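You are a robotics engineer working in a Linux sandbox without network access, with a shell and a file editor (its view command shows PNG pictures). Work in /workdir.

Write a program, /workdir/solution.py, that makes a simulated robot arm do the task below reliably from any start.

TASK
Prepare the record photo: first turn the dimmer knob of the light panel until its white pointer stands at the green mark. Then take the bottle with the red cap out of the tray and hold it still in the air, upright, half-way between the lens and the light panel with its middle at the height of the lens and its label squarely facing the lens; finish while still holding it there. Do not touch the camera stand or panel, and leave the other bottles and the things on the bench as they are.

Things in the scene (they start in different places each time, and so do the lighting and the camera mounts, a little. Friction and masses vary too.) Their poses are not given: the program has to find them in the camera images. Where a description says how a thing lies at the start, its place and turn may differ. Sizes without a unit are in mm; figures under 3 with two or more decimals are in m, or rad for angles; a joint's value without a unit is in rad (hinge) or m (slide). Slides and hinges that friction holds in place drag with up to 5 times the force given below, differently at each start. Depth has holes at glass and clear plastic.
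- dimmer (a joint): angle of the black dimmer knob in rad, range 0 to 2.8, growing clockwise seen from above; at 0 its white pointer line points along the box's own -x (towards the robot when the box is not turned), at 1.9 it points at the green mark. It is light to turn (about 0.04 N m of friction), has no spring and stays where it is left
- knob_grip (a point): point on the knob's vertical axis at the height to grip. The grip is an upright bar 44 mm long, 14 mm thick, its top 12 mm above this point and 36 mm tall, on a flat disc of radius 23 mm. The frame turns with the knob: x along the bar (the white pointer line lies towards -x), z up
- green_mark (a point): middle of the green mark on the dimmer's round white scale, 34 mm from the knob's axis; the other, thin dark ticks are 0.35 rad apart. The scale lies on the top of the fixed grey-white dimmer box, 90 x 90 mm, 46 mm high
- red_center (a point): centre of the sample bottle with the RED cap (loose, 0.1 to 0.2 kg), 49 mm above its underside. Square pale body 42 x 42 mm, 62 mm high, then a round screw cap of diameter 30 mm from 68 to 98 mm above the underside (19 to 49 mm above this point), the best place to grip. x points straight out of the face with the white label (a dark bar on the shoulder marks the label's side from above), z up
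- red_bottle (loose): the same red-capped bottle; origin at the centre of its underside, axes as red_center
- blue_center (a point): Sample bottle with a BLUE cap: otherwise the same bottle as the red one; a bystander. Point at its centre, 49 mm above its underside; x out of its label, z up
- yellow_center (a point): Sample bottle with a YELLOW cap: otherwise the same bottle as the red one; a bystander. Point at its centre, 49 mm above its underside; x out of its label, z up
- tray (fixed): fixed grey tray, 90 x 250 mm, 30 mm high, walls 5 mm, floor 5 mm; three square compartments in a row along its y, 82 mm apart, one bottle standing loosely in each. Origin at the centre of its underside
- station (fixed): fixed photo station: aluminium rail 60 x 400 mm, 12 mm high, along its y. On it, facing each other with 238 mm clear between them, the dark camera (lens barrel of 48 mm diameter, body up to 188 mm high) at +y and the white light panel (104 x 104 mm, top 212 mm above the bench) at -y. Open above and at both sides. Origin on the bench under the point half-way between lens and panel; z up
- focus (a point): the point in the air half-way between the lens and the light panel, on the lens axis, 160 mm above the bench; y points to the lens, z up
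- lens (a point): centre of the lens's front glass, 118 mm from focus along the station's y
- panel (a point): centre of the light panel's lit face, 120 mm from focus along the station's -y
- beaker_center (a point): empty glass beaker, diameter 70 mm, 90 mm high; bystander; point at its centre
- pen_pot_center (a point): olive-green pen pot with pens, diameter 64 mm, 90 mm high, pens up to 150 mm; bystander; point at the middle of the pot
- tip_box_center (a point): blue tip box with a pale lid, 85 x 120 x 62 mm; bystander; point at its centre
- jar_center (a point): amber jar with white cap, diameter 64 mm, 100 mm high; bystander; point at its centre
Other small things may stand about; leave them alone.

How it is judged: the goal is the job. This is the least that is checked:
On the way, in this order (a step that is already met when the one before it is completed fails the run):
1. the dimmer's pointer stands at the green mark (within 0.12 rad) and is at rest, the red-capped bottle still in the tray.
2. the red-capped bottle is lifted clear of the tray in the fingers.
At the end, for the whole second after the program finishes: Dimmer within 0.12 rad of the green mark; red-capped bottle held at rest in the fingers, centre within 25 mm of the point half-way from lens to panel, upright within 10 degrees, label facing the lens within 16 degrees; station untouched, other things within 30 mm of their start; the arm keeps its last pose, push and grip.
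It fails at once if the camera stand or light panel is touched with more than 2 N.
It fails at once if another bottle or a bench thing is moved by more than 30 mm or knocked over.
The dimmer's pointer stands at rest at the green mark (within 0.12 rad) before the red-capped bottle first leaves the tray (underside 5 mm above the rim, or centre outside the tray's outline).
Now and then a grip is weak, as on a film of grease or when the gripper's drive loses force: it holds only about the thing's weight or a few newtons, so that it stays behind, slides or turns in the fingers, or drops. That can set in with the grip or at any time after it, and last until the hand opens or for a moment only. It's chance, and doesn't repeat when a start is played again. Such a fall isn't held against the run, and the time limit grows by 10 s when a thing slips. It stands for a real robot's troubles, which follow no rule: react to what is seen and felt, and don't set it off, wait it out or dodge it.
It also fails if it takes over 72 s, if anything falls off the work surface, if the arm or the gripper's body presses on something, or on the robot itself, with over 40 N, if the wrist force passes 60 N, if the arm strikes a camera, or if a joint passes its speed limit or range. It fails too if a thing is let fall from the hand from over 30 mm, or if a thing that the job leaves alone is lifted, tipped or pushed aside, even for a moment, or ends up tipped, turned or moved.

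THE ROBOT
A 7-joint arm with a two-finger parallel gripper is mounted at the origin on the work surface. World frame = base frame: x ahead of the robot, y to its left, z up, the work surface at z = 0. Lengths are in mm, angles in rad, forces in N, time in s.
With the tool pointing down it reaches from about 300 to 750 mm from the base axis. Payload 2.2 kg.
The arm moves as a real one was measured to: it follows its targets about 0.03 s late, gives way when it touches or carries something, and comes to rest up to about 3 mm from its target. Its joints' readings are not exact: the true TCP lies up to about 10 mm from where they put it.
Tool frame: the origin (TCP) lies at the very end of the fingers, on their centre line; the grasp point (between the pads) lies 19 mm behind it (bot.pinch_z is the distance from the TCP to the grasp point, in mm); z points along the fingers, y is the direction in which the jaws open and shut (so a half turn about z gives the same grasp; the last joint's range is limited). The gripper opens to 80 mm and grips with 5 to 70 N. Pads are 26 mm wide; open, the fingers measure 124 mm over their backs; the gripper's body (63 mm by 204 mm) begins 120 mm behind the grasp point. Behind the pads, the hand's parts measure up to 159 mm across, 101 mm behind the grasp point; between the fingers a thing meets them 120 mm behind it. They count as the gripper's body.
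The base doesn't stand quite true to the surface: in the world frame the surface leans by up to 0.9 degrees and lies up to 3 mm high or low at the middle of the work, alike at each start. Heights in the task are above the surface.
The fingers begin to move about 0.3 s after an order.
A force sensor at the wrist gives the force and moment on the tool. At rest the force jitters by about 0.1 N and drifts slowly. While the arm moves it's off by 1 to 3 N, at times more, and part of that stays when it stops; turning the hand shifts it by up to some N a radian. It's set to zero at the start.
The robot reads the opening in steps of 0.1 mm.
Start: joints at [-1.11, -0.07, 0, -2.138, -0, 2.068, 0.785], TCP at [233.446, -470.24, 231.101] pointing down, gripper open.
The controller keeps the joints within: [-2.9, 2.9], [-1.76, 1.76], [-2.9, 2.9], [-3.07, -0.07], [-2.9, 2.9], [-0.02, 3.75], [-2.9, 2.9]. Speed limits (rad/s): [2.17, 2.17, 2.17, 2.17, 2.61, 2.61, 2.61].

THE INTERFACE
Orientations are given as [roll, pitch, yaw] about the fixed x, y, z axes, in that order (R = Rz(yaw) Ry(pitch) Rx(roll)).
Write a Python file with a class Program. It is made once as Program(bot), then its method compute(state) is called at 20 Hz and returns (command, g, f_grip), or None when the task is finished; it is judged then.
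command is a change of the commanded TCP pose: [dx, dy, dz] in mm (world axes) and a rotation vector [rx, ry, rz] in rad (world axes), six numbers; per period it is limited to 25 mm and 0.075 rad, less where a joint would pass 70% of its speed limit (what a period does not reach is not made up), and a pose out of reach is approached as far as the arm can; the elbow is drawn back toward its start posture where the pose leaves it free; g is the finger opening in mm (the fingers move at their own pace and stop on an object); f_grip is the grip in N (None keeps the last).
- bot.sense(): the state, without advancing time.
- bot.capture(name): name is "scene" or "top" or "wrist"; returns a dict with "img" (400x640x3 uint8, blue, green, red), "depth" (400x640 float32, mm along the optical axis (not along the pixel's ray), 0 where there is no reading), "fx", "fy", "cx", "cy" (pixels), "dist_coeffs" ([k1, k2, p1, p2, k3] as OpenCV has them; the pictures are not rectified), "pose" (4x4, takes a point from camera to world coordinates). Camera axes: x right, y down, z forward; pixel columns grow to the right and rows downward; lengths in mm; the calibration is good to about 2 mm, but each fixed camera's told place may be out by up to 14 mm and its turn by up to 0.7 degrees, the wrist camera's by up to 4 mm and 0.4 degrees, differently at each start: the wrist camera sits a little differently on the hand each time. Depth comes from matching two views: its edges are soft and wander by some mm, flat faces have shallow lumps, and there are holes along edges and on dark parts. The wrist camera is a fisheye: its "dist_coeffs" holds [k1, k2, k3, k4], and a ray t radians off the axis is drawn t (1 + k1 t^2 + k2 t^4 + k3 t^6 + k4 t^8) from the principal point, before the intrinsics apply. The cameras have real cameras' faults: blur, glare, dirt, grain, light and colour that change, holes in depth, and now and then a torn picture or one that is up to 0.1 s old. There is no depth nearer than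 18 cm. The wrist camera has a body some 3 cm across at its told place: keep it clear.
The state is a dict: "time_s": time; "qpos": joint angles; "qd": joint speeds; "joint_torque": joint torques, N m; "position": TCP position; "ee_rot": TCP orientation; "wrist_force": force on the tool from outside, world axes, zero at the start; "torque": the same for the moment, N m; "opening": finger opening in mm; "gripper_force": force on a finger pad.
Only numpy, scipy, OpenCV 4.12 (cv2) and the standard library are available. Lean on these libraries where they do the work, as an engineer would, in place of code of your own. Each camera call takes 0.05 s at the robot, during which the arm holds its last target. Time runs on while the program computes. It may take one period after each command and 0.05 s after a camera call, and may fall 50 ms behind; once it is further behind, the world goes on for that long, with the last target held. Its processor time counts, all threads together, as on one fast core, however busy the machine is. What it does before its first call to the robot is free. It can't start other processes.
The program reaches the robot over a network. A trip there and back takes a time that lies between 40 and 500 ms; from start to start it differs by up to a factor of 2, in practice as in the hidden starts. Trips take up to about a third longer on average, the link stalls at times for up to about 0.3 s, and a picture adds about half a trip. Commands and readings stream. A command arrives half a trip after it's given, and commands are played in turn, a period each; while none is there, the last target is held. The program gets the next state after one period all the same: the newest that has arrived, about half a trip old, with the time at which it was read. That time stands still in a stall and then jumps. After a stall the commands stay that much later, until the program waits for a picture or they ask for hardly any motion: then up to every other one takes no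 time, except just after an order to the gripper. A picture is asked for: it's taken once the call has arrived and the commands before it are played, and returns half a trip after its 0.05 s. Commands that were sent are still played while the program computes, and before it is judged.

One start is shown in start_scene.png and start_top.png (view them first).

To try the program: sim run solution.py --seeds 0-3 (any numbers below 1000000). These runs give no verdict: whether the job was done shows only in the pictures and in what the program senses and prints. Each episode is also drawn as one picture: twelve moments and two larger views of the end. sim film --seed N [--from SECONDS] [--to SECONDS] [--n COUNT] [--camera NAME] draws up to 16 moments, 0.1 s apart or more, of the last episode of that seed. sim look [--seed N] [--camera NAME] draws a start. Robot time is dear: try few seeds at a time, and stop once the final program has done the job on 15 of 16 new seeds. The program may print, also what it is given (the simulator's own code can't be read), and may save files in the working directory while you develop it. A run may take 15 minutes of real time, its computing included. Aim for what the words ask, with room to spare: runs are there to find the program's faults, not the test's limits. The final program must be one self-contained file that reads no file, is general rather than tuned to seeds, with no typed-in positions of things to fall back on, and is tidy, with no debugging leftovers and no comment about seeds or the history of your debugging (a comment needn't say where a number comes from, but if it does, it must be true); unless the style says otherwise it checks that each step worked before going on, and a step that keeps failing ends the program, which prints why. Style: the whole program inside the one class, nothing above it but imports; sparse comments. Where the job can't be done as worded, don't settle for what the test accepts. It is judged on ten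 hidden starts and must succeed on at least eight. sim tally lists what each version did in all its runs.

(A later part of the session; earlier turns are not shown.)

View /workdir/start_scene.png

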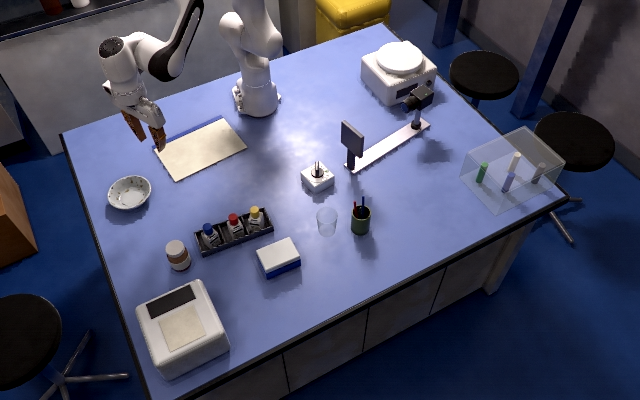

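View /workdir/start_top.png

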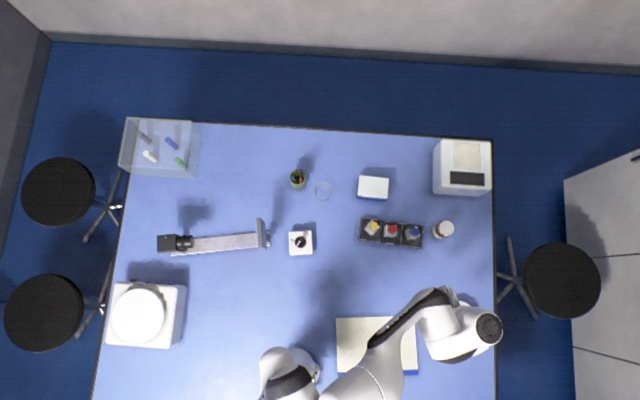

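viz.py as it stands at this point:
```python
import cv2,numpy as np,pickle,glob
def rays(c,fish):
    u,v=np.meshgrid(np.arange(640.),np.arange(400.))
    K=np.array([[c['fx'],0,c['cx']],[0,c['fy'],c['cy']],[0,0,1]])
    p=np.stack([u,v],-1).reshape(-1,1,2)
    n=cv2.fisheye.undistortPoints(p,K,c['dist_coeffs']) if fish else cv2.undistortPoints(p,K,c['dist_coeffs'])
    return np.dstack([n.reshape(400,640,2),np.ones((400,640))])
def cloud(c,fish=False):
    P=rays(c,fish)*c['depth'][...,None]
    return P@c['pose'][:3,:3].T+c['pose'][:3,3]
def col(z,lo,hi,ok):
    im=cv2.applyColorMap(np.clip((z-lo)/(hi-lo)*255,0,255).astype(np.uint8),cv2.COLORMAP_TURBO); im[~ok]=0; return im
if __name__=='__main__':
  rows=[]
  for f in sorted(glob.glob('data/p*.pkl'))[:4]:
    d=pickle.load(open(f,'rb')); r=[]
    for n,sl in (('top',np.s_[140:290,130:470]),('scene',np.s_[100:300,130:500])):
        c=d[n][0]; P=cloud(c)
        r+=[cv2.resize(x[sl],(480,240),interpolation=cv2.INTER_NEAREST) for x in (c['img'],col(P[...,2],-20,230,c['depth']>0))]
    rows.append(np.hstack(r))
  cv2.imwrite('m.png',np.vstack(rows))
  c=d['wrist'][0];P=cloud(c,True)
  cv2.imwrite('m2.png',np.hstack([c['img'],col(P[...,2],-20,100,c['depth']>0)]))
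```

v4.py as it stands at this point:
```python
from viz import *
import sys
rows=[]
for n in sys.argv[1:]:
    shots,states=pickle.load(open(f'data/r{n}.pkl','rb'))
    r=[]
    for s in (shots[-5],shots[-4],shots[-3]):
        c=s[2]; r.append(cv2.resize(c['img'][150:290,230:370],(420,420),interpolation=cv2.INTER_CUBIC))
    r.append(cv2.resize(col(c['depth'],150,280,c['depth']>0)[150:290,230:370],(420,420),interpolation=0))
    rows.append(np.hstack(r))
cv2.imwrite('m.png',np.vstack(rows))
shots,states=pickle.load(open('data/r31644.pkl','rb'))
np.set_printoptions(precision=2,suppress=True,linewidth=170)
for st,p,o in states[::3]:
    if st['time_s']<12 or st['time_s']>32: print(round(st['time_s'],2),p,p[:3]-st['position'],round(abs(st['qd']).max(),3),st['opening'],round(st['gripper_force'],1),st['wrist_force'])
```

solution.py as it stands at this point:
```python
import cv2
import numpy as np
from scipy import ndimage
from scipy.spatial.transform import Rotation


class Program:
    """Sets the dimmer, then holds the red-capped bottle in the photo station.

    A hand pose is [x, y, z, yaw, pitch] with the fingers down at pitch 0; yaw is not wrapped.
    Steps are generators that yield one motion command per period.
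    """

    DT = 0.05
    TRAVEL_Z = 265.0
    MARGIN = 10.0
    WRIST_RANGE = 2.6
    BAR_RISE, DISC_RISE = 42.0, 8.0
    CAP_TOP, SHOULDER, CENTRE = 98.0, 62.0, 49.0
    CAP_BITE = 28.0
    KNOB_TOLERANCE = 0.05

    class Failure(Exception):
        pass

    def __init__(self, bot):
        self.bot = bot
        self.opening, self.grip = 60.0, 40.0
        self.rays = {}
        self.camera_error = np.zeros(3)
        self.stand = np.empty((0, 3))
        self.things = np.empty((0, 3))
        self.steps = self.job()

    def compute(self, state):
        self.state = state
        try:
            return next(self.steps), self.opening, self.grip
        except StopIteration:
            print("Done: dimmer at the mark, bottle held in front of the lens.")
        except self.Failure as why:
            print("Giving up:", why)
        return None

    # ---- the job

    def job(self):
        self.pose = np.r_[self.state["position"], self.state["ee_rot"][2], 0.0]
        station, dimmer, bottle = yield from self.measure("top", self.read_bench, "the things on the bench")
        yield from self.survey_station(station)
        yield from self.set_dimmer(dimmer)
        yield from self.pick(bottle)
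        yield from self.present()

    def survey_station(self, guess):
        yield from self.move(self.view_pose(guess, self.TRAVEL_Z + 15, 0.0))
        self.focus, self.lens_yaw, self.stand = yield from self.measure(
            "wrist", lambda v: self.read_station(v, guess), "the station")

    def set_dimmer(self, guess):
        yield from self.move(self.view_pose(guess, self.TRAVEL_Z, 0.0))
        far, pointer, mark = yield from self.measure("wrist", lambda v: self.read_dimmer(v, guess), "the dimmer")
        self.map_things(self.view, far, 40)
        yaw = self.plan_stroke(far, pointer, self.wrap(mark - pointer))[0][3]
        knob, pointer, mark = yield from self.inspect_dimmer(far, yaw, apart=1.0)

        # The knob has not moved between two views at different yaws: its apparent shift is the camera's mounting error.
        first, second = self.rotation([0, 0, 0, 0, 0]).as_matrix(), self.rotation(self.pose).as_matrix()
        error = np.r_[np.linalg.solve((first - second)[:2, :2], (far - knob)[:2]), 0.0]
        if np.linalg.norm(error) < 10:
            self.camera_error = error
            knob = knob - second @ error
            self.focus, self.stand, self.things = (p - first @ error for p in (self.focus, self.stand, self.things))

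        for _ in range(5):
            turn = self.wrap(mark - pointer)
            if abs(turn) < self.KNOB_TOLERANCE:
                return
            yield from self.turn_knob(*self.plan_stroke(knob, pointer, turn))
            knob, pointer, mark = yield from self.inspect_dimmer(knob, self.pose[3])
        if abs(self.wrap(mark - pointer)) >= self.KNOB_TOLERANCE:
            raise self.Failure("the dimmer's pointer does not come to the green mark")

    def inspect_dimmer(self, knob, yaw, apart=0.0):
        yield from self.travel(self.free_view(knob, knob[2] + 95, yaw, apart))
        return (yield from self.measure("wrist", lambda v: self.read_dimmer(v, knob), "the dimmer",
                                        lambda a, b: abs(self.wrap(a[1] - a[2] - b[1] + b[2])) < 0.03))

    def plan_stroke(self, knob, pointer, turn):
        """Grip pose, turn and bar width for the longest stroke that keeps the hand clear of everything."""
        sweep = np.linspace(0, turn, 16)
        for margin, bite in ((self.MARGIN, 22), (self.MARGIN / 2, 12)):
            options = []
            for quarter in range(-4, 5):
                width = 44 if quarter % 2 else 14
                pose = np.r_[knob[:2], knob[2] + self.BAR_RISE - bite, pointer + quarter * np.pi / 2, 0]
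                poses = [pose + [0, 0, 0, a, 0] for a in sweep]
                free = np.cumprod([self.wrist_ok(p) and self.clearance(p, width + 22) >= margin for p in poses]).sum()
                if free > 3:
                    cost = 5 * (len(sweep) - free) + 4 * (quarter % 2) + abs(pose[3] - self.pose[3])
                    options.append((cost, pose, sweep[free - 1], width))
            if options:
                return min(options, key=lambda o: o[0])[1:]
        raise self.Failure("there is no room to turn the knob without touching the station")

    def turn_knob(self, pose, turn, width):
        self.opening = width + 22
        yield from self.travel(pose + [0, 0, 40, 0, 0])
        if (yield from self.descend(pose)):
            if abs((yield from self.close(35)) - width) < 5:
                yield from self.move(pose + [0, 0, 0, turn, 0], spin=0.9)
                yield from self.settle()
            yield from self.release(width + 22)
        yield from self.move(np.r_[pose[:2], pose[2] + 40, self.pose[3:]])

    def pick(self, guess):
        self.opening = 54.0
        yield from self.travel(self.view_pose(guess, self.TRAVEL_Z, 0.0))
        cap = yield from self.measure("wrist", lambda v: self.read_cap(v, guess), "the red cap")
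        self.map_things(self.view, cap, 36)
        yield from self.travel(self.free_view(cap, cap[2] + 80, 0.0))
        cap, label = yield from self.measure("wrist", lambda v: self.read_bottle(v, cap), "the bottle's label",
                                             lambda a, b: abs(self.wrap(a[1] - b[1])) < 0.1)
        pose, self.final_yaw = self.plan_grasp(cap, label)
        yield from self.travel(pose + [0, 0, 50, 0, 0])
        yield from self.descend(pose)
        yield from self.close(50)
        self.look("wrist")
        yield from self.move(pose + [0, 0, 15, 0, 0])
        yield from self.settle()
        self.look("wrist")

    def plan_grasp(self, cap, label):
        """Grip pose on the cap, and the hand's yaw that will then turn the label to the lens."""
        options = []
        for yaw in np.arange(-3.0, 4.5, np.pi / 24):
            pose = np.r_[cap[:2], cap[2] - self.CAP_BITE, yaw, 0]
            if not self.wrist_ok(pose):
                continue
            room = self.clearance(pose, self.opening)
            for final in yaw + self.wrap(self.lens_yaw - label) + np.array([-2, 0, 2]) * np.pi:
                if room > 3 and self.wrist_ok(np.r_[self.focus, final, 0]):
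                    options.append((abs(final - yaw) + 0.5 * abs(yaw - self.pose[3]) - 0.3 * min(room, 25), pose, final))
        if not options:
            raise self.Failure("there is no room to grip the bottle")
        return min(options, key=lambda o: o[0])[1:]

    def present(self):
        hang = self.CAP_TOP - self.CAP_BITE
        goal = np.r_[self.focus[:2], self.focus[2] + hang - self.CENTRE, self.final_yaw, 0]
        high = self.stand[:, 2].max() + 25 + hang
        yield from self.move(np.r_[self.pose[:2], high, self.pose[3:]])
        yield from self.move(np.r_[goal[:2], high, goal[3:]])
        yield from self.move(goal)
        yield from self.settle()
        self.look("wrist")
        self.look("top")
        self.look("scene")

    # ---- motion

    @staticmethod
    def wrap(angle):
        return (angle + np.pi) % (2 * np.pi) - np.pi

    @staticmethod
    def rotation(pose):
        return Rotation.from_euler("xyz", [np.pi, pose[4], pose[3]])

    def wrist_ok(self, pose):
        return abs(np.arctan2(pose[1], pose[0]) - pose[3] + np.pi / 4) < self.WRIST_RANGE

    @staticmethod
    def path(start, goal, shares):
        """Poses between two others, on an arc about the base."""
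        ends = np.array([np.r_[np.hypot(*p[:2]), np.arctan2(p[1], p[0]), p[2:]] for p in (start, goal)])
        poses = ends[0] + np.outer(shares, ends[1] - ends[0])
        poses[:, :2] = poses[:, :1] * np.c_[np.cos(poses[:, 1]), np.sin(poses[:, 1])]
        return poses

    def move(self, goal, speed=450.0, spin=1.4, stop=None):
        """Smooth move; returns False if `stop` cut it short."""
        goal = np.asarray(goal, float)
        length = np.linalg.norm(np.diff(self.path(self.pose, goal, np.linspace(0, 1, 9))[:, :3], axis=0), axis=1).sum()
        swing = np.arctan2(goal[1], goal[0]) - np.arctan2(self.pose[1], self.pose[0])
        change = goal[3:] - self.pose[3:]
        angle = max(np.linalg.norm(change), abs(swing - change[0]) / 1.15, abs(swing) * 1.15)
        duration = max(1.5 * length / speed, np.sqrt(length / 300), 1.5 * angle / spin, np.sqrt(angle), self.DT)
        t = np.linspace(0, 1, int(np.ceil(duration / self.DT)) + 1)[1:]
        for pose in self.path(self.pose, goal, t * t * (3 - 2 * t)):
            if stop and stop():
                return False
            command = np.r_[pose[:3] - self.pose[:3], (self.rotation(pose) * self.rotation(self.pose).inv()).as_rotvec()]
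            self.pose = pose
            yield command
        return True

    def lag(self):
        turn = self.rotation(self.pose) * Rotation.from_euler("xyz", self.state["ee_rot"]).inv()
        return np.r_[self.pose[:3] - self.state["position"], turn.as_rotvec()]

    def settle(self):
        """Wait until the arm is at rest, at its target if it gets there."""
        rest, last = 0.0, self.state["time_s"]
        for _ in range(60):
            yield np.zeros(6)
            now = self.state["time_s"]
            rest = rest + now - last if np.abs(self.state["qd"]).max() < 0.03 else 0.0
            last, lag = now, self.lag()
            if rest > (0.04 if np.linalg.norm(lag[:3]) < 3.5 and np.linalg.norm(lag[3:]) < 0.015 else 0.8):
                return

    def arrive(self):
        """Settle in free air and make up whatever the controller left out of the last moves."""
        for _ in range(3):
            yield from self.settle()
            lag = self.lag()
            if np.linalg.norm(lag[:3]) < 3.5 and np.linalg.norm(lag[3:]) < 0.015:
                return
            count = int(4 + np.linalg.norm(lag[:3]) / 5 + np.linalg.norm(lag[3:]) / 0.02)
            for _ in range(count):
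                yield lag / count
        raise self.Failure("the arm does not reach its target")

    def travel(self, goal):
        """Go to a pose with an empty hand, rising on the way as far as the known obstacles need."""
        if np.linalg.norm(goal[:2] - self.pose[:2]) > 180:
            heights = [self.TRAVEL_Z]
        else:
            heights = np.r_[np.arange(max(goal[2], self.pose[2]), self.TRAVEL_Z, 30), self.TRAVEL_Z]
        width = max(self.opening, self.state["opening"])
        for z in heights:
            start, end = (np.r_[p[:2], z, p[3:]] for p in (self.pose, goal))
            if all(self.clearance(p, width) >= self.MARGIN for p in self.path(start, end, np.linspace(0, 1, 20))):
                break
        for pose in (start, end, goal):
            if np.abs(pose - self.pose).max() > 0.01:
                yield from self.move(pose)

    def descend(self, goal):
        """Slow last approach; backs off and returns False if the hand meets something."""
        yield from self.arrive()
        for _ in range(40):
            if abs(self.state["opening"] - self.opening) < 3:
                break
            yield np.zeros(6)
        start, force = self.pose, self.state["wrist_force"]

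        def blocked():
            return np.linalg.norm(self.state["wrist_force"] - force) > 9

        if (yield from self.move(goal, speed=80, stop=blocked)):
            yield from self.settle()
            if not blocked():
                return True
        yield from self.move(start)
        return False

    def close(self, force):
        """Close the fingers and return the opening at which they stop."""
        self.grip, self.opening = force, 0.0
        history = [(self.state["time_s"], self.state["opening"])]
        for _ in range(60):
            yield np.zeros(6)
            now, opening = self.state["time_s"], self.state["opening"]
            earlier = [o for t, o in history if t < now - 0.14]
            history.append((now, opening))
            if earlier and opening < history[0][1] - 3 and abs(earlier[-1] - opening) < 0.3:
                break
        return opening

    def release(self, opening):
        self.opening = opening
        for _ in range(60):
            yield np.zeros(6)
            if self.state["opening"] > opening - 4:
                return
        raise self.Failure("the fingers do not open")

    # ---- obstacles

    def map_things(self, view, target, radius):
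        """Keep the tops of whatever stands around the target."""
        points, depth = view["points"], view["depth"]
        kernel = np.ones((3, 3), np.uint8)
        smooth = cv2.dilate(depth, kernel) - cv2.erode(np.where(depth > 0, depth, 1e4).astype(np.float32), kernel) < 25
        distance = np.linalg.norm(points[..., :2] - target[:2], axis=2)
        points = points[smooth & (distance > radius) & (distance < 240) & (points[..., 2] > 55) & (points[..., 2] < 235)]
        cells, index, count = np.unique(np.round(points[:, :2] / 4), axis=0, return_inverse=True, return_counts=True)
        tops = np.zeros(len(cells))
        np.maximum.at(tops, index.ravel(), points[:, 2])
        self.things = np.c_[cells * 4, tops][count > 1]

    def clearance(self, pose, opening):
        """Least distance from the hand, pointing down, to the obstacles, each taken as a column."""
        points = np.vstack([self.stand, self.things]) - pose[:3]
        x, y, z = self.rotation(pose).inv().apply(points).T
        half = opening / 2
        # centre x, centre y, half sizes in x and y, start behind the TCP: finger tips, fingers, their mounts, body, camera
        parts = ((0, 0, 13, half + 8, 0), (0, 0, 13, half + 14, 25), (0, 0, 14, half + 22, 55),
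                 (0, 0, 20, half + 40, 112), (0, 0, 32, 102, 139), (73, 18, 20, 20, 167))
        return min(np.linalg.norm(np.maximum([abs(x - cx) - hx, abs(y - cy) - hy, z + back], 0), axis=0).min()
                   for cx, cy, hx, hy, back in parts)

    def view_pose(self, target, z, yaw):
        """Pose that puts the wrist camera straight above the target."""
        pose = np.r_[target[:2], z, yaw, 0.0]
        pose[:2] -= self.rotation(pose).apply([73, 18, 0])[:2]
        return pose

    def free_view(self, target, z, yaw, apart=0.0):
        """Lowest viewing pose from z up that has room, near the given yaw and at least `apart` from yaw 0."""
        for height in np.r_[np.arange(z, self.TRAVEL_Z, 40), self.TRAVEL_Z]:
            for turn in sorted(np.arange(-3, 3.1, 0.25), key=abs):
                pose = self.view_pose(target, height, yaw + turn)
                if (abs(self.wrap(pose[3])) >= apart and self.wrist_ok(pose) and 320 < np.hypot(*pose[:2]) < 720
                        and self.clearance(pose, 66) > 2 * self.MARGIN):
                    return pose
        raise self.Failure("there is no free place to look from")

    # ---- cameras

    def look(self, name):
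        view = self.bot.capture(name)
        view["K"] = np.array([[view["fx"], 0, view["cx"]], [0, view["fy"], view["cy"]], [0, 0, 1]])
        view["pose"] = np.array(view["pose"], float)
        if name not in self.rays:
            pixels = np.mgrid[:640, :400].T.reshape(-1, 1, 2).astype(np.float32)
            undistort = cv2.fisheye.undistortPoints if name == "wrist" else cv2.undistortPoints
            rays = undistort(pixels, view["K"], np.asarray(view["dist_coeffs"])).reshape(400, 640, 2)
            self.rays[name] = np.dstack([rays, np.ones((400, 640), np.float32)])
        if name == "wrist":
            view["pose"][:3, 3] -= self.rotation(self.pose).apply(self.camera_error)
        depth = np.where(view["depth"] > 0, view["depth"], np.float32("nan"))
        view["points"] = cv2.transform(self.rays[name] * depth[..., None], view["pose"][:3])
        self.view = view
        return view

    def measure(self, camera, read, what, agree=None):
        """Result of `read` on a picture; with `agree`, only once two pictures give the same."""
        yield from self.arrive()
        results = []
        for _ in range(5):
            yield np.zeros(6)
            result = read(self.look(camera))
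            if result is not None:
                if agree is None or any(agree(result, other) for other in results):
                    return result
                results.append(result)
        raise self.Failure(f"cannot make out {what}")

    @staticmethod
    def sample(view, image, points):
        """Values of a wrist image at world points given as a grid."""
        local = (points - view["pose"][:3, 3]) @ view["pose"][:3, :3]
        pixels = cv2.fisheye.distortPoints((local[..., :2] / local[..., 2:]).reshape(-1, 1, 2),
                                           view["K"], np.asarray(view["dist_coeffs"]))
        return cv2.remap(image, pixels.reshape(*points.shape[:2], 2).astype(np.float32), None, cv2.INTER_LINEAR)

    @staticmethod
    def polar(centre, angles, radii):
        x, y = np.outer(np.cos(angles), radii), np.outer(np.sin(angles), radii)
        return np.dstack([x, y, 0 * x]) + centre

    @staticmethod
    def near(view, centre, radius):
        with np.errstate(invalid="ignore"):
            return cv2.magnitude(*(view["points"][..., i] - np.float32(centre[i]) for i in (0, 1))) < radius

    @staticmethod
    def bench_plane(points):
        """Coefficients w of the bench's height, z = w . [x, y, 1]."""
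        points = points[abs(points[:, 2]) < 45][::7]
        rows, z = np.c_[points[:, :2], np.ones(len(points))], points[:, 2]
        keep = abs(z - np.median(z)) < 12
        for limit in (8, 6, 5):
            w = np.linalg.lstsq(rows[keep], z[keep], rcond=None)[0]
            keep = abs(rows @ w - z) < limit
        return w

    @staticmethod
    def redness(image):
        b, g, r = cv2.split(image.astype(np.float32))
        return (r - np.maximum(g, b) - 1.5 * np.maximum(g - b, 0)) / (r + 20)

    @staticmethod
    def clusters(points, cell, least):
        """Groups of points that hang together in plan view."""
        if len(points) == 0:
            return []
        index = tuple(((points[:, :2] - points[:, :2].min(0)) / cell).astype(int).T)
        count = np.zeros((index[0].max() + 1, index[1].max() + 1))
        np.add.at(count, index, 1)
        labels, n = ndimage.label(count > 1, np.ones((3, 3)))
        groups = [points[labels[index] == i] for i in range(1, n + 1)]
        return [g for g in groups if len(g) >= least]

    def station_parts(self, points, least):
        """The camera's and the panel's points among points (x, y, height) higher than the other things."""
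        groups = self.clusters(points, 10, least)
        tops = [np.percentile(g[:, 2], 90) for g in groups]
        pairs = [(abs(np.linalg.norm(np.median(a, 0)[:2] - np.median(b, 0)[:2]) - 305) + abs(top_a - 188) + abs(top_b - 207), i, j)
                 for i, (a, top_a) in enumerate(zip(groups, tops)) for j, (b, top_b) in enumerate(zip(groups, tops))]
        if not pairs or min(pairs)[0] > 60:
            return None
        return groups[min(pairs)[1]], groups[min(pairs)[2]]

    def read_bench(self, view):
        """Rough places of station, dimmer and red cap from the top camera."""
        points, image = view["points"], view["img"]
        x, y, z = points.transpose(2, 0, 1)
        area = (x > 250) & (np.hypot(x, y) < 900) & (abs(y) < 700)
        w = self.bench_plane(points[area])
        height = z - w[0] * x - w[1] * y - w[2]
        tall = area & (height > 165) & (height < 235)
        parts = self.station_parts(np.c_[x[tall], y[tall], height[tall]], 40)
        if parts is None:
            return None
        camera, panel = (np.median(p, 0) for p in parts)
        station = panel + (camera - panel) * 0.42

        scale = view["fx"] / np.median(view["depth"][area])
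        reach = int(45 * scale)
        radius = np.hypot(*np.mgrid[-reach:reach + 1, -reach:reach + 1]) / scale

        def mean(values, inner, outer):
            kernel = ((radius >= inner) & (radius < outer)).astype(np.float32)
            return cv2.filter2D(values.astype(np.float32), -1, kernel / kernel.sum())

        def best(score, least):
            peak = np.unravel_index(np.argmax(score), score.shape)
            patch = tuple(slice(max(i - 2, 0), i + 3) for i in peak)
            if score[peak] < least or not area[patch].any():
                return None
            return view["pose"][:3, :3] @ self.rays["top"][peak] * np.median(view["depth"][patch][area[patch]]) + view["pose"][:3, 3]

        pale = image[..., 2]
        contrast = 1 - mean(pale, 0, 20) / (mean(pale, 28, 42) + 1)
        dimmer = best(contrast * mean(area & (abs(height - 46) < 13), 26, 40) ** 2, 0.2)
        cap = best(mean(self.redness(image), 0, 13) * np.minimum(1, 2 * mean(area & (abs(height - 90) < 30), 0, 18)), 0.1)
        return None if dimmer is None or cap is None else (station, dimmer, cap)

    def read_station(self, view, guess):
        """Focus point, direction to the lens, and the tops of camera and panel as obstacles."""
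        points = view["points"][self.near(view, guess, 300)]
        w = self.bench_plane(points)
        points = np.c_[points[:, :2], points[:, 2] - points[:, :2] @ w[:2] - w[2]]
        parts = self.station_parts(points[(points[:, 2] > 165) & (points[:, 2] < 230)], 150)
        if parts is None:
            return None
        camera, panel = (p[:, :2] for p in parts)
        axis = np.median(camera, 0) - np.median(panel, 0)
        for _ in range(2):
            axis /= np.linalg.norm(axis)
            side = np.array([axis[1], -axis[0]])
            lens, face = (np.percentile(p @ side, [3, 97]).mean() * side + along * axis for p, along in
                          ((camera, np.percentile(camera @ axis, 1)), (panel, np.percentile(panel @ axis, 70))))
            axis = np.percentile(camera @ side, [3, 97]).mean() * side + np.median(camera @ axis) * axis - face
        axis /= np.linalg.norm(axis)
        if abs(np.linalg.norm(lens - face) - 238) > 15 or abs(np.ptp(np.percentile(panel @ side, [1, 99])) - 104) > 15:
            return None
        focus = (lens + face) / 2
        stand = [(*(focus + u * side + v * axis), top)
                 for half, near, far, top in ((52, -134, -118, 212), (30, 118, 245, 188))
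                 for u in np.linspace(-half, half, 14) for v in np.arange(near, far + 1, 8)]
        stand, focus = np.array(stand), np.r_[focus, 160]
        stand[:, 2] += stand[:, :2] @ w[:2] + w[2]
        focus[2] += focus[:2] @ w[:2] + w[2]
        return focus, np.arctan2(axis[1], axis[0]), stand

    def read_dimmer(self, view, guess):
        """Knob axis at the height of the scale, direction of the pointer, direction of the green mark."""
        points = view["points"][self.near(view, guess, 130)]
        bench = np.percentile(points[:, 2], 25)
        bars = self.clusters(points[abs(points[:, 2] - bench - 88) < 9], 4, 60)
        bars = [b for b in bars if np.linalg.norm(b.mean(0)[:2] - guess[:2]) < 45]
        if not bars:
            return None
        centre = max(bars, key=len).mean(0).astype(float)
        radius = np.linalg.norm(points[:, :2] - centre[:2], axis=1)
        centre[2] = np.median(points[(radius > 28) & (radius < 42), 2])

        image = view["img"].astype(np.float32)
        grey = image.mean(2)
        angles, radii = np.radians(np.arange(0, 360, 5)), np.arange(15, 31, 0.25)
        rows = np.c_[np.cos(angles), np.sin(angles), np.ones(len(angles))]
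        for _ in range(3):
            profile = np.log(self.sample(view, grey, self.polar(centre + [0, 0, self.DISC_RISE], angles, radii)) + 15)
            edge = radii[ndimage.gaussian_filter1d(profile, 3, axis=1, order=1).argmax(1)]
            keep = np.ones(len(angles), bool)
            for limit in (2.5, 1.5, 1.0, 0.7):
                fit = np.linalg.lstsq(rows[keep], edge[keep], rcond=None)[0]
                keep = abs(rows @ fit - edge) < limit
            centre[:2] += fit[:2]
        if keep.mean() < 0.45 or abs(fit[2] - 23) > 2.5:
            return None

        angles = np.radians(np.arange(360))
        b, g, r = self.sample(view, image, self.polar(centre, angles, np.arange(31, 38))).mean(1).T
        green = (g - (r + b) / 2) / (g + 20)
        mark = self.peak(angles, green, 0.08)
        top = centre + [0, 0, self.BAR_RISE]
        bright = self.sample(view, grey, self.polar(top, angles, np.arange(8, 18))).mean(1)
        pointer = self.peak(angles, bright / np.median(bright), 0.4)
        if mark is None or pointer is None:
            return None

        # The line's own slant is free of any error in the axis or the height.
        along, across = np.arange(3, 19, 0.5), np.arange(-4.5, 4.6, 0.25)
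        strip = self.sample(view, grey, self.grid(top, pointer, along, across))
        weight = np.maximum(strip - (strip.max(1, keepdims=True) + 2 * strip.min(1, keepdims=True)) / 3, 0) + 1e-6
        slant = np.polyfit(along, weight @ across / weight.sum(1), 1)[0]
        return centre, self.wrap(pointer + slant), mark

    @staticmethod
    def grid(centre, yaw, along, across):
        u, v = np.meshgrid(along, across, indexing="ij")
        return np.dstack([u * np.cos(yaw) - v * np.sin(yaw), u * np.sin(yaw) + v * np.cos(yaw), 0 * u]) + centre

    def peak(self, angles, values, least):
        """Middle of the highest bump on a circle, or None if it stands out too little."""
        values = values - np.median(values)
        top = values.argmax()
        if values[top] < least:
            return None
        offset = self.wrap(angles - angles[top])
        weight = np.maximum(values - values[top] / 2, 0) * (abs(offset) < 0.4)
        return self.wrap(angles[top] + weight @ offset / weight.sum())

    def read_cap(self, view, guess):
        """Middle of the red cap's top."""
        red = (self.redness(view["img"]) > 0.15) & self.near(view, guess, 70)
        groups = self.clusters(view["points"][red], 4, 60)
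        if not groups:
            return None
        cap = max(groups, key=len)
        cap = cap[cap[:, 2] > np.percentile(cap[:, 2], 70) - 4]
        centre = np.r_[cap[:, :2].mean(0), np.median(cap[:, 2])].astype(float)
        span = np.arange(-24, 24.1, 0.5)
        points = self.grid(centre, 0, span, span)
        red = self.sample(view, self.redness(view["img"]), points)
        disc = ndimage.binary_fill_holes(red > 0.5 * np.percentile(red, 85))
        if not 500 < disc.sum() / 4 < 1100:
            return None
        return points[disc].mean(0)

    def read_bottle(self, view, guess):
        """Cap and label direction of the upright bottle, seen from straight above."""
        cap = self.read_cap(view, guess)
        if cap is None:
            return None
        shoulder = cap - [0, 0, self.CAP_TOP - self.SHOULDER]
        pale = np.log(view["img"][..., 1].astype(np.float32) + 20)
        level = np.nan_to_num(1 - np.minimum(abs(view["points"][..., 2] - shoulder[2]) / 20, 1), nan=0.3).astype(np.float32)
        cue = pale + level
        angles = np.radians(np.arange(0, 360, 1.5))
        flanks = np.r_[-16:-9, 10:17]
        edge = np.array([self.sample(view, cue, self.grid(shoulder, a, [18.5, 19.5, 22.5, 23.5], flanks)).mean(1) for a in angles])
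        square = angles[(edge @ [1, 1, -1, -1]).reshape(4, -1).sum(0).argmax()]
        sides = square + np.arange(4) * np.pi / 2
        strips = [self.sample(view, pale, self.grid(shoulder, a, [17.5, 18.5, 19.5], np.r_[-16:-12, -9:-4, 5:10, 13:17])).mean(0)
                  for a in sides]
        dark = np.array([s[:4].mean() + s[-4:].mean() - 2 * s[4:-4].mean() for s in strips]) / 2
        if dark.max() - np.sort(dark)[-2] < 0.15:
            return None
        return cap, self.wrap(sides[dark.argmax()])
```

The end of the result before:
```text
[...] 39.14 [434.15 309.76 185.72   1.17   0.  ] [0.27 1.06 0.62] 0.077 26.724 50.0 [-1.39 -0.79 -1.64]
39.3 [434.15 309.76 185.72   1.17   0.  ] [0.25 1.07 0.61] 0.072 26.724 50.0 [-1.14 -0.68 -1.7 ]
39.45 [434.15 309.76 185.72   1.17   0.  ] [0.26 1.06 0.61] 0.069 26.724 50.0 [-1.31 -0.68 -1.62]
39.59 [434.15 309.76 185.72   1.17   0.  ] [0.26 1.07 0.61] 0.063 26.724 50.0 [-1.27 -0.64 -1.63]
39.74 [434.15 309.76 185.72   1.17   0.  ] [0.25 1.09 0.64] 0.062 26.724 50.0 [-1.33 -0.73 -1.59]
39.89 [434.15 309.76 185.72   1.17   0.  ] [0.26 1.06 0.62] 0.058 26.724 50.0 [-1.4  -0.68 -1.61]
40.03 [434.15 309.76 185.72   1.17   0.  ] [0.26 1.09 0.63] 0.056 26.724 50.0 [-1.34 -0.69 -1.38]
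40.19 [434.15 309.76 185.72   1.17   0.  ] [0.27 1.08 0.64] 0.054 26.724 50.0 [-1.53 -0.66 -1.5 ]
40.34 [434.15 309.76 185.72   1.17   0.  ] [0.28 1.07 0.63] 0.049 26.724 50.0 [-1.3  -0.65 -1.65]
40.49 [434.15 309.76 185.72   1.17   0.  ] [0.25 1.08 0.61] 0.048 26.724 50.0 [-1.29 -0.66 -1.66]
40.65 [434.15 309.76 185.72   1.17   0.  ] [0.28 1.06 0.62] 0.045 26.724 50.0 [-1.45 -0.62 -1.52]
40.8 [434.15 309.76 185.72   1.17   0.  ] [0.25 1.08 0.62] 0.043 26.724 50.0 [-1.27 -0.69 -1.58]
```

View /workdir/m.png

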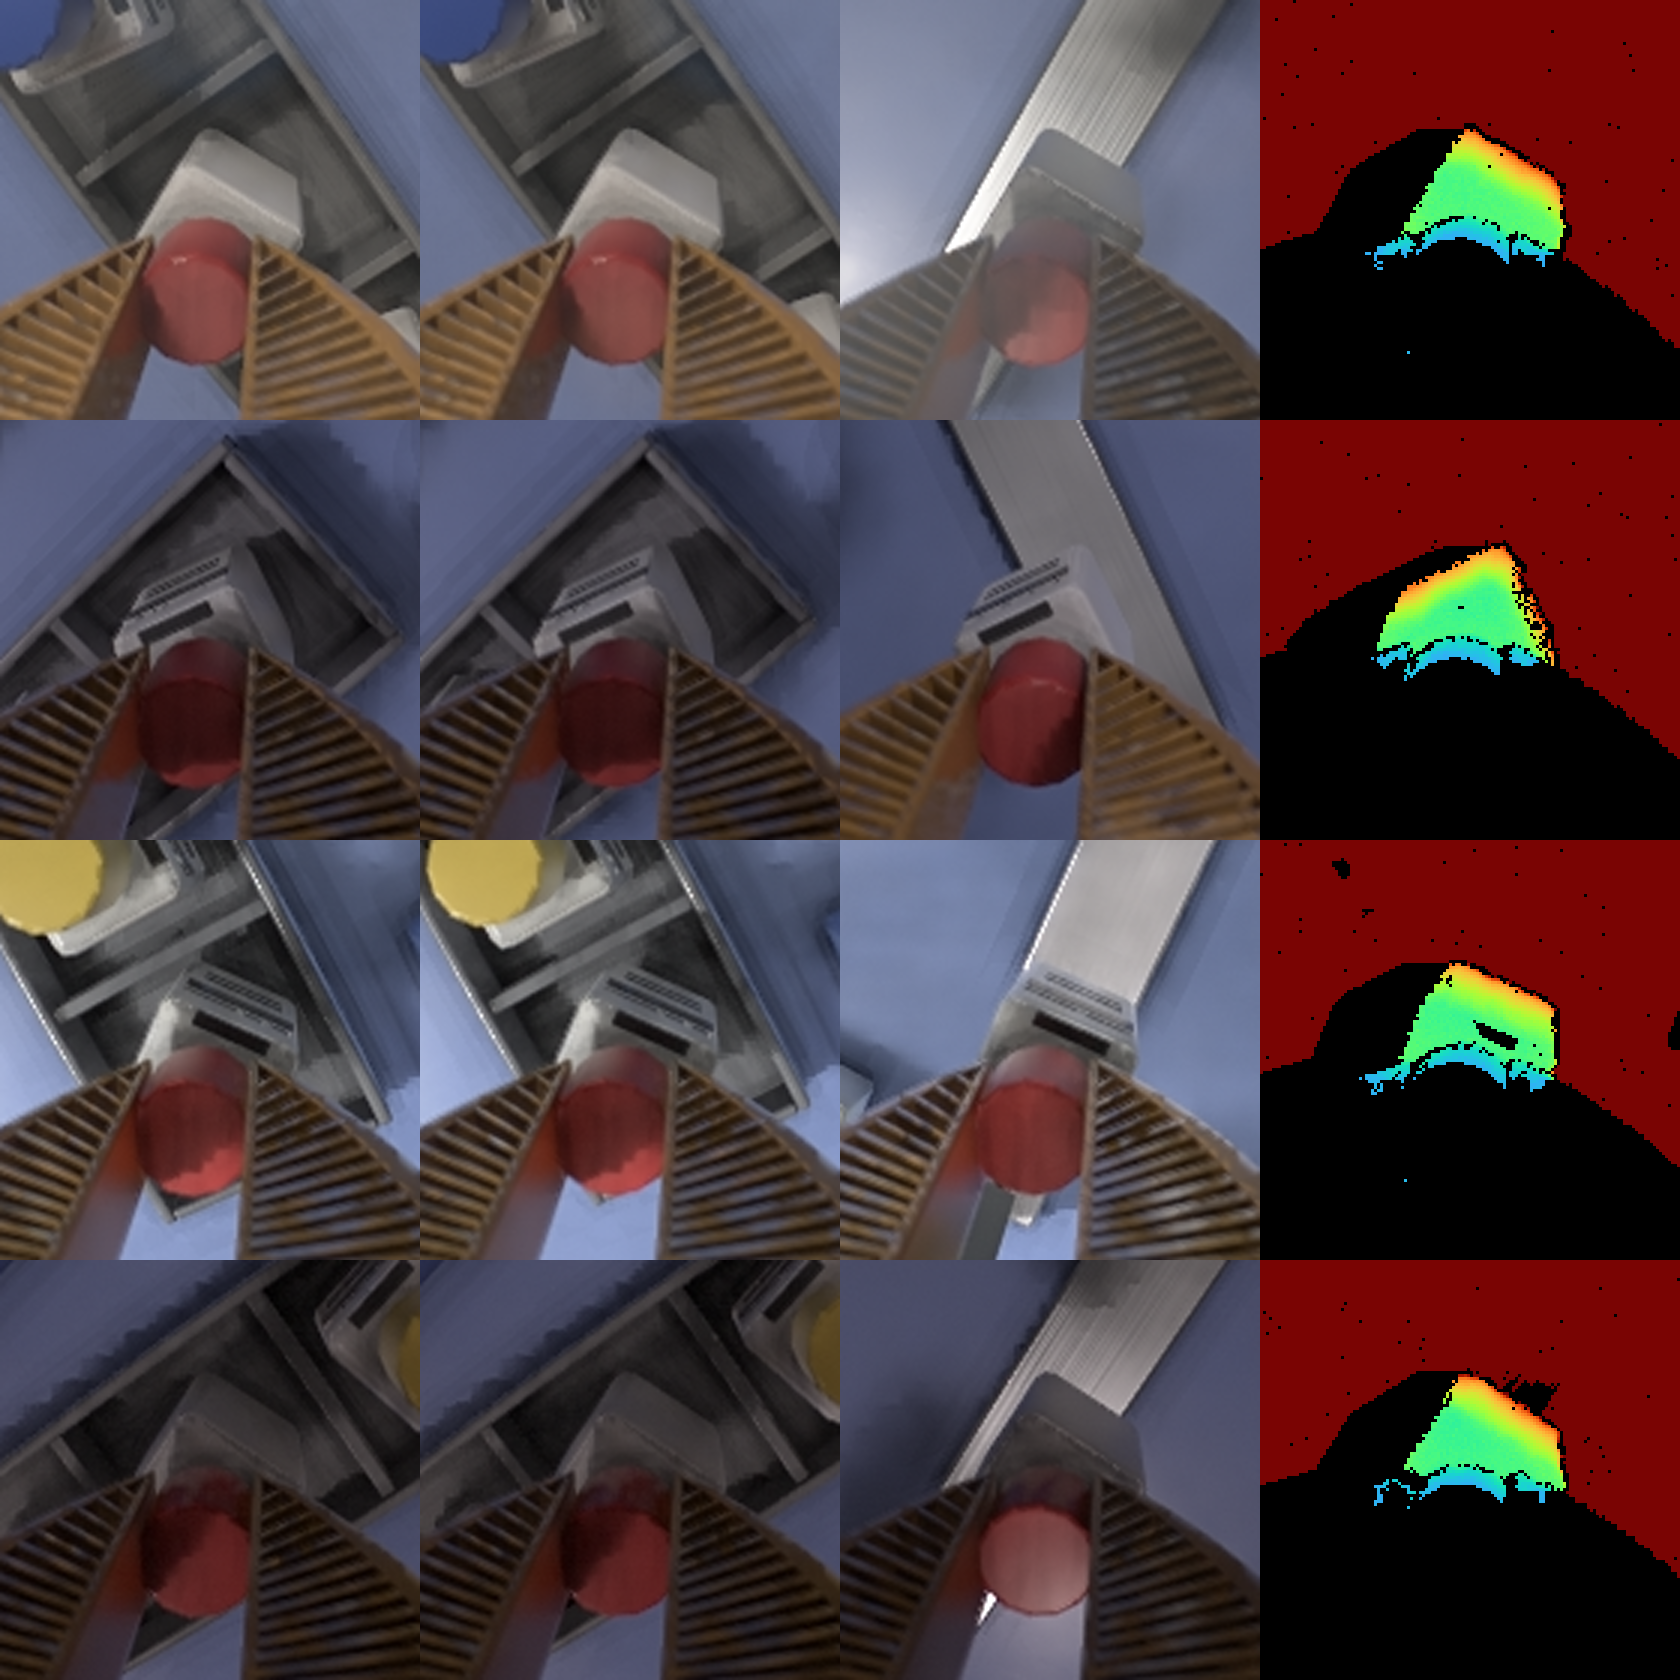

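```bash
cd /workdir; cp solution.py v1.py; python3 - <<'E'
s=open('solution.py').read()
a=s.index("    def pick(self, guess):"); b=s.index("    def plan_grasp(")
s=s[:a]+'''    def pick(self, guess):
        """Grip the bottle and raise it a little; returns the pose that presents it, or None if it did not come along."""
        self.opening = 54.0
        yield from self.travel(self.view_pose(guess, self.TRAVEL_Z, 0.0))
        cap = yield from self.measure("wrist", lambda v: self.read_cap(v, guess), "the red cap")
        self.map_things(self.view, cap, 36)
        yield from self.travel(self.free_view(cap, cap[2] + 80, 0.0))
        cap, label = yield from self.measure("wrist", lambda v: self.read_bottle(v, cap), "the bottle's label",
                                             lambda a, b: abs(self.wrap(a[1] - b[1])) < 0.1)
        self.source, final_yaw = self.plan_grasp(cap, label)
        self.label_in_hand = self.source[3] - label
        yield from self.travel(self.source + [0, 0, 45, 0, 0])
        if not (yield from self.descend(self.source)):
            return None
        self.width = yield from self.close(self.BOTTLE_GRIP)
        self.sink = 0.0
        if abs(self.width - 28) < 5:
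            yield from self.move(self.source + [0, 0, 15, 0, 0])
            held = yield from self.in_hand()
            if held and held[0] < 5 and held[1] < 0.1 and self.grip_firm():
                return np.r_[self.focus + [0, 0, self.CAP_TOP - self.CAP_BITE - self.CENTRE], final_yaw, 0]
        yield from self.put_back()
        return None

'''+s[b:]
a=s.index("    def present(self):"); b=s.index("    # ---- motion")
s=s[:a]+'''    def gripping(self):
        return self.state["opening"] > self.width - 6

    def grip_firm(self):
        return self.gripping() and self.state["gripper_force"] > self.BOTTLE_GRIP / 2

    def in_hand(self):
        """How far the bottle has slid, tilted and turned in the fingers; None if it is not there."""
        yield from self.settle()
        for _ in range(3):
            if not self.gripping():
                break
            held = self.read_held(self.look("wrist"))
            if held:
                self.sink = held[0]
                return held
            yield np.zeros(6)
        return None

    def carry(self, goal):
        """Take the bottle over everything to a pose; False if it is lost on the way."""
        high = self.stand[:, 2].max() + 25 + self.CAP_TOP - self.CAP_BITE + max(self.sink, 0)
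        route = [np.r_[p[:2], high, p[3:]] for p in (self.pose, goal)] if np.hypot(*(goal - self.pose)[:2]) > 5 else []
        for pose in route + [goal]:
            if not (yield from self.move(pose, accel=1200, stop=lambda: not self.gripping())):
                return False
        return True

    def present(self, goal):
        """Hold the bottle at the focus; True once it is seen to sit still and square there."""
        if (yield from self.carry(goal)):
            yield from self.arrive()
            before, aim = self.sink, goal
            for _ in range(4):
                held = yield from self.in_hand()
                if held is None or held[0] > 16 or held[1] > 0.12 or not self.grip_firm():
                    break
                aim = goal + [0, 0, held[0], held[2], 0]
                if abs(aim[2] - self.pose[2]) > 6 or abs(aim[3] - self.pose[3]) > 0.08:
                    if not self.wrist_ok(aim, 0.2):
                        break
                    yield from self.move(aim)
                elif abs(held[0] - before) < 1.5:
                    return True
                before = held[0]
        yield from self.put_back()
        return False

    def put_back(self):
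        """Stand a badly held bottle where it came from, and withdraw the open hand."""
        if self.gripping():
            rest = self.source + [0, 0, np.clip(self.sink, 0, 25), 0, 0]
            if (yield from self.carry(rest + [0, 0, 0, 0, 0])):
                yield from self.settle()
        yield from self.release(54.0)
        yield from self.move(np.r_[self.pose[:2], max(self.pose[2], self.source[2] + 60), self.pose[3:]])

'''+s[b:]
s=s.replace('''        yield from self.pick(bottle)
        yield from self.present()
''','''        for _ in range(4):
            goal = yield from self.pick(bottle)
            if goal is not None and (yield from self.present(goal)):
                return
        raise self.Failure("the bottle keeps slipping")
''')
s=s.replace("    CAP_BITE = 28.0\n","    CAP_BITE = 28.0\n    BOTTLE_GRIP = 50.0\n")
s=s.replace("def wrist_ok(self, pose):","def wrist_ok(self, pose, extra=0.0):").replace("< self.WRIST_RANGE","< self.WRIST_RANGE + extra")
s=s.replace("WRIST_RANGE = 2.6","WRIST_RANGE = 2.5")
s=s.replace("spin=1.4, stop=None","spin=1.4, accel=1800.0, stop=None").replace("np.sqrt(length / 300)","np.sqrt(6 * length / accel)")
a=s.index("    def settle(self):"); b=s.index("    def arrive(")
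s=s[:a]+'''    def on_target(self):
        lag = self.lag()
        return np.linalg.norm(lag[:3]) < 3.5 and np.linalg.norm(lag[3:]) < 0.015

    def settle(self):
        """Wait until the hand is at rest, at its target if it gets there."""
        since, anchor = self.state["time_s"], self.lag()
        for _ in range(60):
            yield np.zeros(6)
            if np.linalg.norm((self.lag() - anchor) * [1, 1, 1, 150, 150, 150]) > 0.7:
                since, anchor = self.state["time_s"], self.lag()
            if self.state["time_s"] - since > (0.08 if self.on_target() else 0.8):
                return

'''+s[b:]
s=s.replace('''            lag = self.lag()
            if np.linalg.norm(lag[:3]) < 3.5 and np.linalg.norm(lag[3:]) < 0.015:
                return
''','''            if self.on_target():
                return
            lag = self.lag()
''')
s+='''
    def read_held(self, view):
        """Slide, tilt and turn of the bottle in the fingers, from the depth of its shoulder and sides."""
        points = view["points"][self.near(view, self.pose, 45)] - self.pose[:3]
        points = self.rotation(self.pose).inv().apply(points)
        nominal = self.CAP_TOP - self.SHOULDER - self.CAP_BITE
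        points = points[(points[:, 2] > 2) & (points[:, 2] < 60)]
        if len(points) < 150:
            return None
        counts, levels = np.histogram(points[:, 2], np.arange(2, 45))
        level = levels[ndimage.uniform_filter1d(counts.astype(float), 3).argmax()] + 0.5
        rows = np.c_[points[:, :2], np.ones(len(points))]
        keep = abs(points[:, 2] - level) < 3
        for limit in (2.0, 1.5, 1.2):
            if keep.sum() < 80:
                return None
            plane = np.linalg.lstsq(rows[keep], points[keep, 2], rcond=None)[0]
            keep = abs(rows @ plane - points[:, 2]) < limit
        level = np.median(points[keep, 2])
        body = points[(points[:, 2] > level - 4) & (points[:, 2] < level + 25), :2]
        faces = np.radians(np.arange(-55, 56))
        face = faces[np.percentile(body @ [np.cos(faces), np.sin(faces)], 97, axis=0).argmin()]
        return level - nominal, np.hypot(*plane[:2]), self.wrap(4 * (face - self.label_in_hand)) / 4
'''
open('solution.py','w').write(s)
E
cat > off2.py <<'E'
import pickle,glob,numpy as np,time
from solution import Program
class Bot:
    def capture(s,n): return dict(s.c)
b=Bot(); P=Program(b)
np.set_printoptions(precision=3,suppress=True,linewidth=150)
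for n,l in (('28833',-2.749),('31644',-.34),('30047',.628),('29129',1.911)):
    shots,_=pickle.load(open(f'data/r{n}.pkl','rb'))
    P.label_in_hand=shots[-5][3][3]-l
    for t,name,c,pose,st,e in shots[-5:-2]:
        b.c=c;P.pose=pose;P.camera_error=np.zeros(3)
        print(n,np.array(P.read_held(P.look('wrist'))))
E
python3 off2.py
```

```text
28833 [0.873 0.093 0.076]
28833 [1.581 0.098 0.076]
28833 [1.324 0.109 0.076]
31644 [-0.454  0.051 -0.002]
31644 [-0.425  0.052 -0.019]
31644 [-0.254  0.069 -0.019]
30047 [0.095 0.087 0.181]
30047 [0.987 0.101 0.181]
30047 [1.952 0.049 0.181]
29129 [0.038 0.105 0.024]
29129 [1.245 0.093 0.024]
29129 [1.214 0.094 0.024]
```

```bash
cd /workdir; cat > off3.py <<'E'
from viz import *
from solution import Program
class Bot:
    def capture(s,n): return dict(s.c)
b=Bot(); P=Program(b); rows=[]
for n,l in (('28833',-2.749),('31644',-.34),('30047',.628),('29129',1.911)):
    shots,_=pickle.load(open(f'data/r{n}.pkl','rb'))
    lh=shots[-5][3][3]-l
    t,name,c,pose,st,e=shots[-3]
    b.c=c;P.pose=pose;v=P.look('wrist')
    p=P.rotation(pose).inv().apply(v['points'][P.near(v,pose,45)]-pose[:3]); p=p[p[:,2]<90]
    ims=[]
    ca,sa=np.cos(lh),np.sin(lh); q=np.c_[p[:,0]*ca+p[:,1]*sa,-p[:,0]*sa+p[:,1]*ca,p[:,2]]
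    cs=col(p[:,2][:,None],-5,70,np.ones((len(p),1),bool))[:,0]
    for i,j,o in((0,1,40),(0,2,10),(1,2,10)):
        im=np.zeros((400,400,3),np.uint8)
        cv2.rectangle(im,(95,95 if j==1 else 90),(305,305 if j==1 else 399),(90,90,90))
        for k,x in enumerate(q): cv2.circle(im,(int((x[i]+40)*5),int((x[j]+o)*5)),1,tuple(map(int,cs[k])),-1)
        ims.append(im)
    rows.append(np.hstack(ims))
cv2.imwrite('m.png',np.vstack(rows))
E
python3 off3.py
```

View /workdir/m.png

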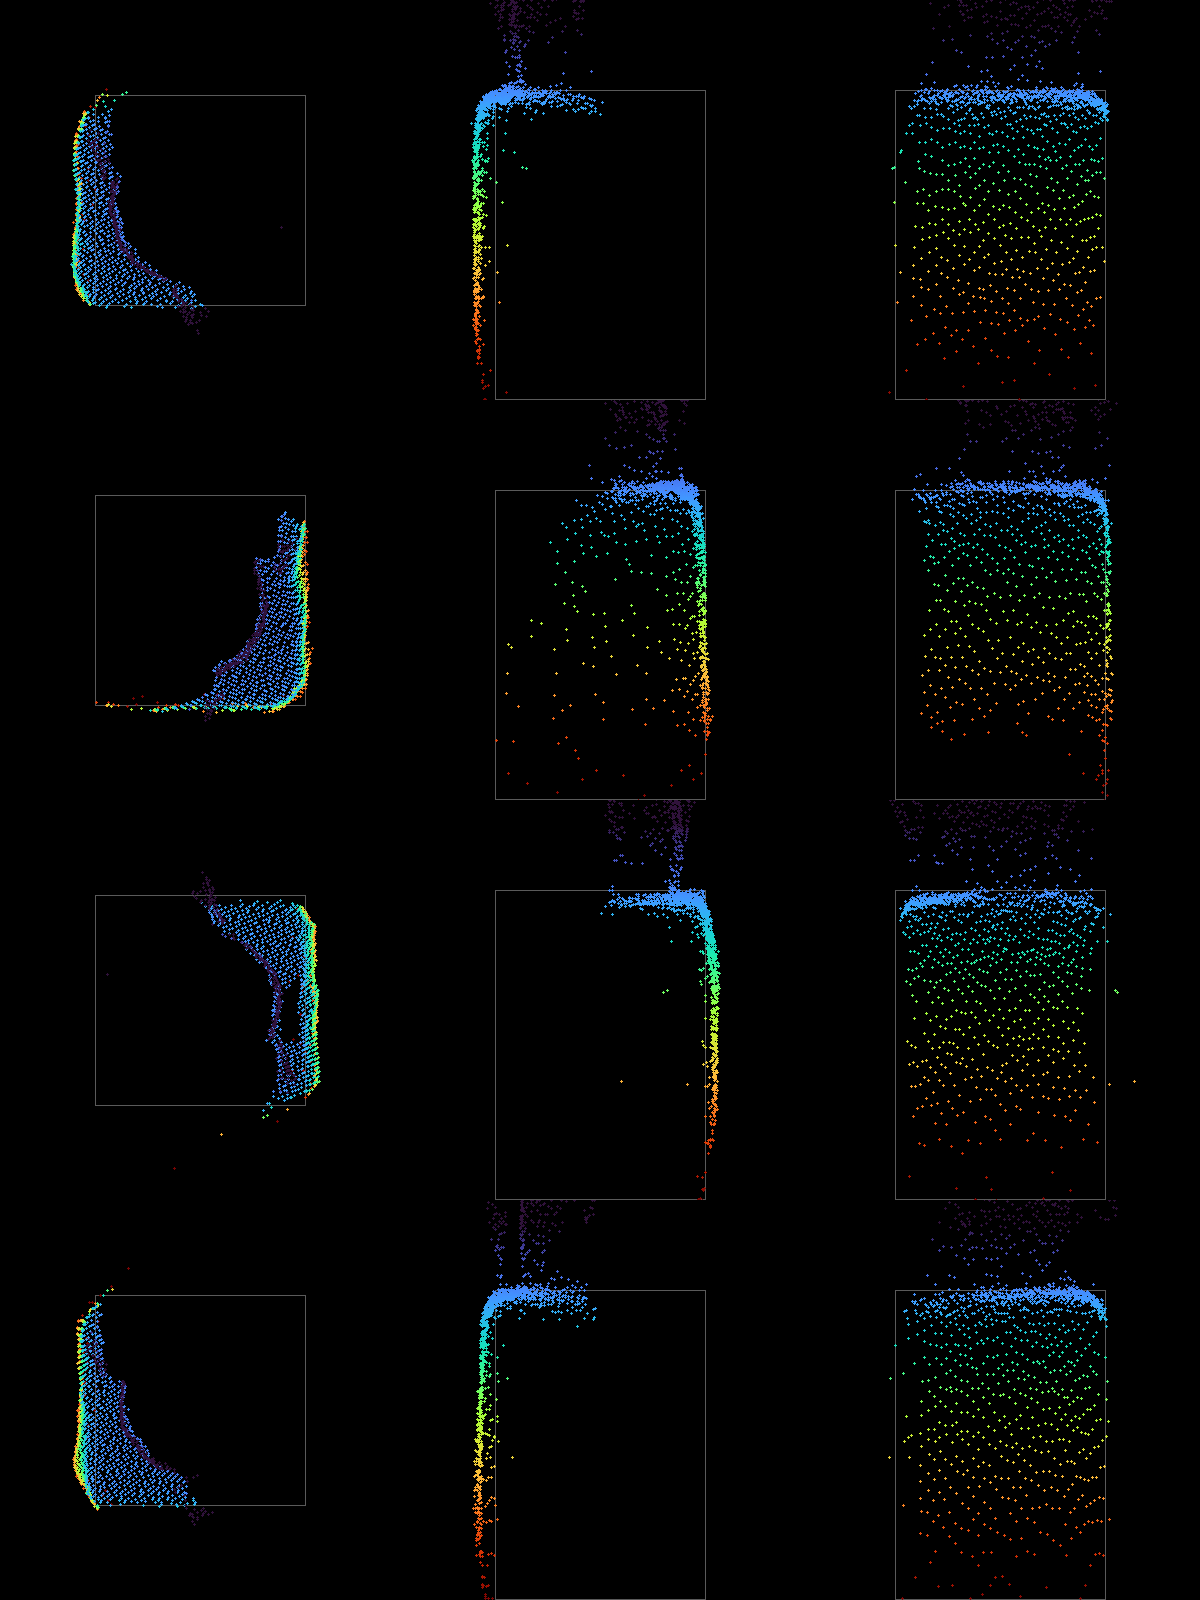

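```bash
cd /workdir; python3 - <<'E'
s=open('solution.py').read()
a=s.index("    def read_held(self")
s=s[:a]+'''    @staticmethod
    def fit_body(points, centre, frame):
        """Centre and frame of the bottle's square body that best fit the points, and the share of points on it."""
        points = points[::max(1, len(points) // 400)]

        def distance(x):
            q = abs((Rotation.from_rotvec(x[3:] / 30) * frame).inv().apply(points - centre - x[:3])) - [17, 17, 27]
            return np.linalg.norm(np.maximum(q, 0), axis=1) + np.minimum(q.max(1), 0) - 4

        x = least_squares(lambda x: np.r_[distance(x), 0.15 * x], np.zeros(6), loss="cauchy", max_nfev=25, ftol=1e-3).x
        return centre + x[:3], Rotation.from_rotvec(x[3:] / 30) * frame, np.mean(abs(distance(x)) < 2)

    def read_held(self, view):
        """Slide, tilt and turn of the bottle in the fingers, from the depth of its shoulder and sides."""
        points = view["points"][self.near(view, self.pose, 45)] - self.pose[:3]
        points = self.rotation(self.pose).inv().apply(points)
        points = points[(points[:, 2] > 2) & (points[:, 2] < 55)]
        if len(points) < 150:
            return None
        counts, levels = np.histogram(points[:, 2], np.arange(2, 45))
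        shoulder = levels[ndimage.uniform_filter1d(counts.astype(float), 3).argmax()] + 0.5
        centre, frame, share = self.fit_body(points[points[:, 2] > shoulder - 3], np.array([0, 0, shoulder + self.SHOULDER / 2]),
                                             Rotation.from_euler("z", self.label_in_hand))
        if share < 0.6:
            return None
        label, _, axis = frame.as_matrix().T
        return (centre[2] + self.CAP_BITE - self.CAP_TOP + self.SHOULDER / 2, np.arccos(min(axis[2], 1)),
                self.wrap(np.arctan2(label[1], label[0]) - self.label_in_hand))
'''
s=s.replace("from scipy.spatial","from scipy.optimize import least_squares\nfrom scipy.spatial")
open('solution.py','w').write(s)
E
time python3 off2.py
```

```text
28833 [1.029 0.035 0.003]
28833 [1.24  0.01  0.022]
28833 [1.155 0.017 0.016]
31644 [-0.058  0.047 -0.032]
31644 [-0.046  0.04  -0.017]
31644 [ 0.176  0.045 -0.028]
30047 [ 0.56   0.054 -0.036]
30047 [ 1.132  0.027 -0.009]
30047 [ 2.229  0.043 -0.035]
29129 [ 0.474  0.052 -0.003]
29129 [ 1.593  0.053 -0.006]
29129 [ 1.583  0.045 -0.   ]

real	0m1.267s
user	0m1.353s
sys	0m0.176s
```

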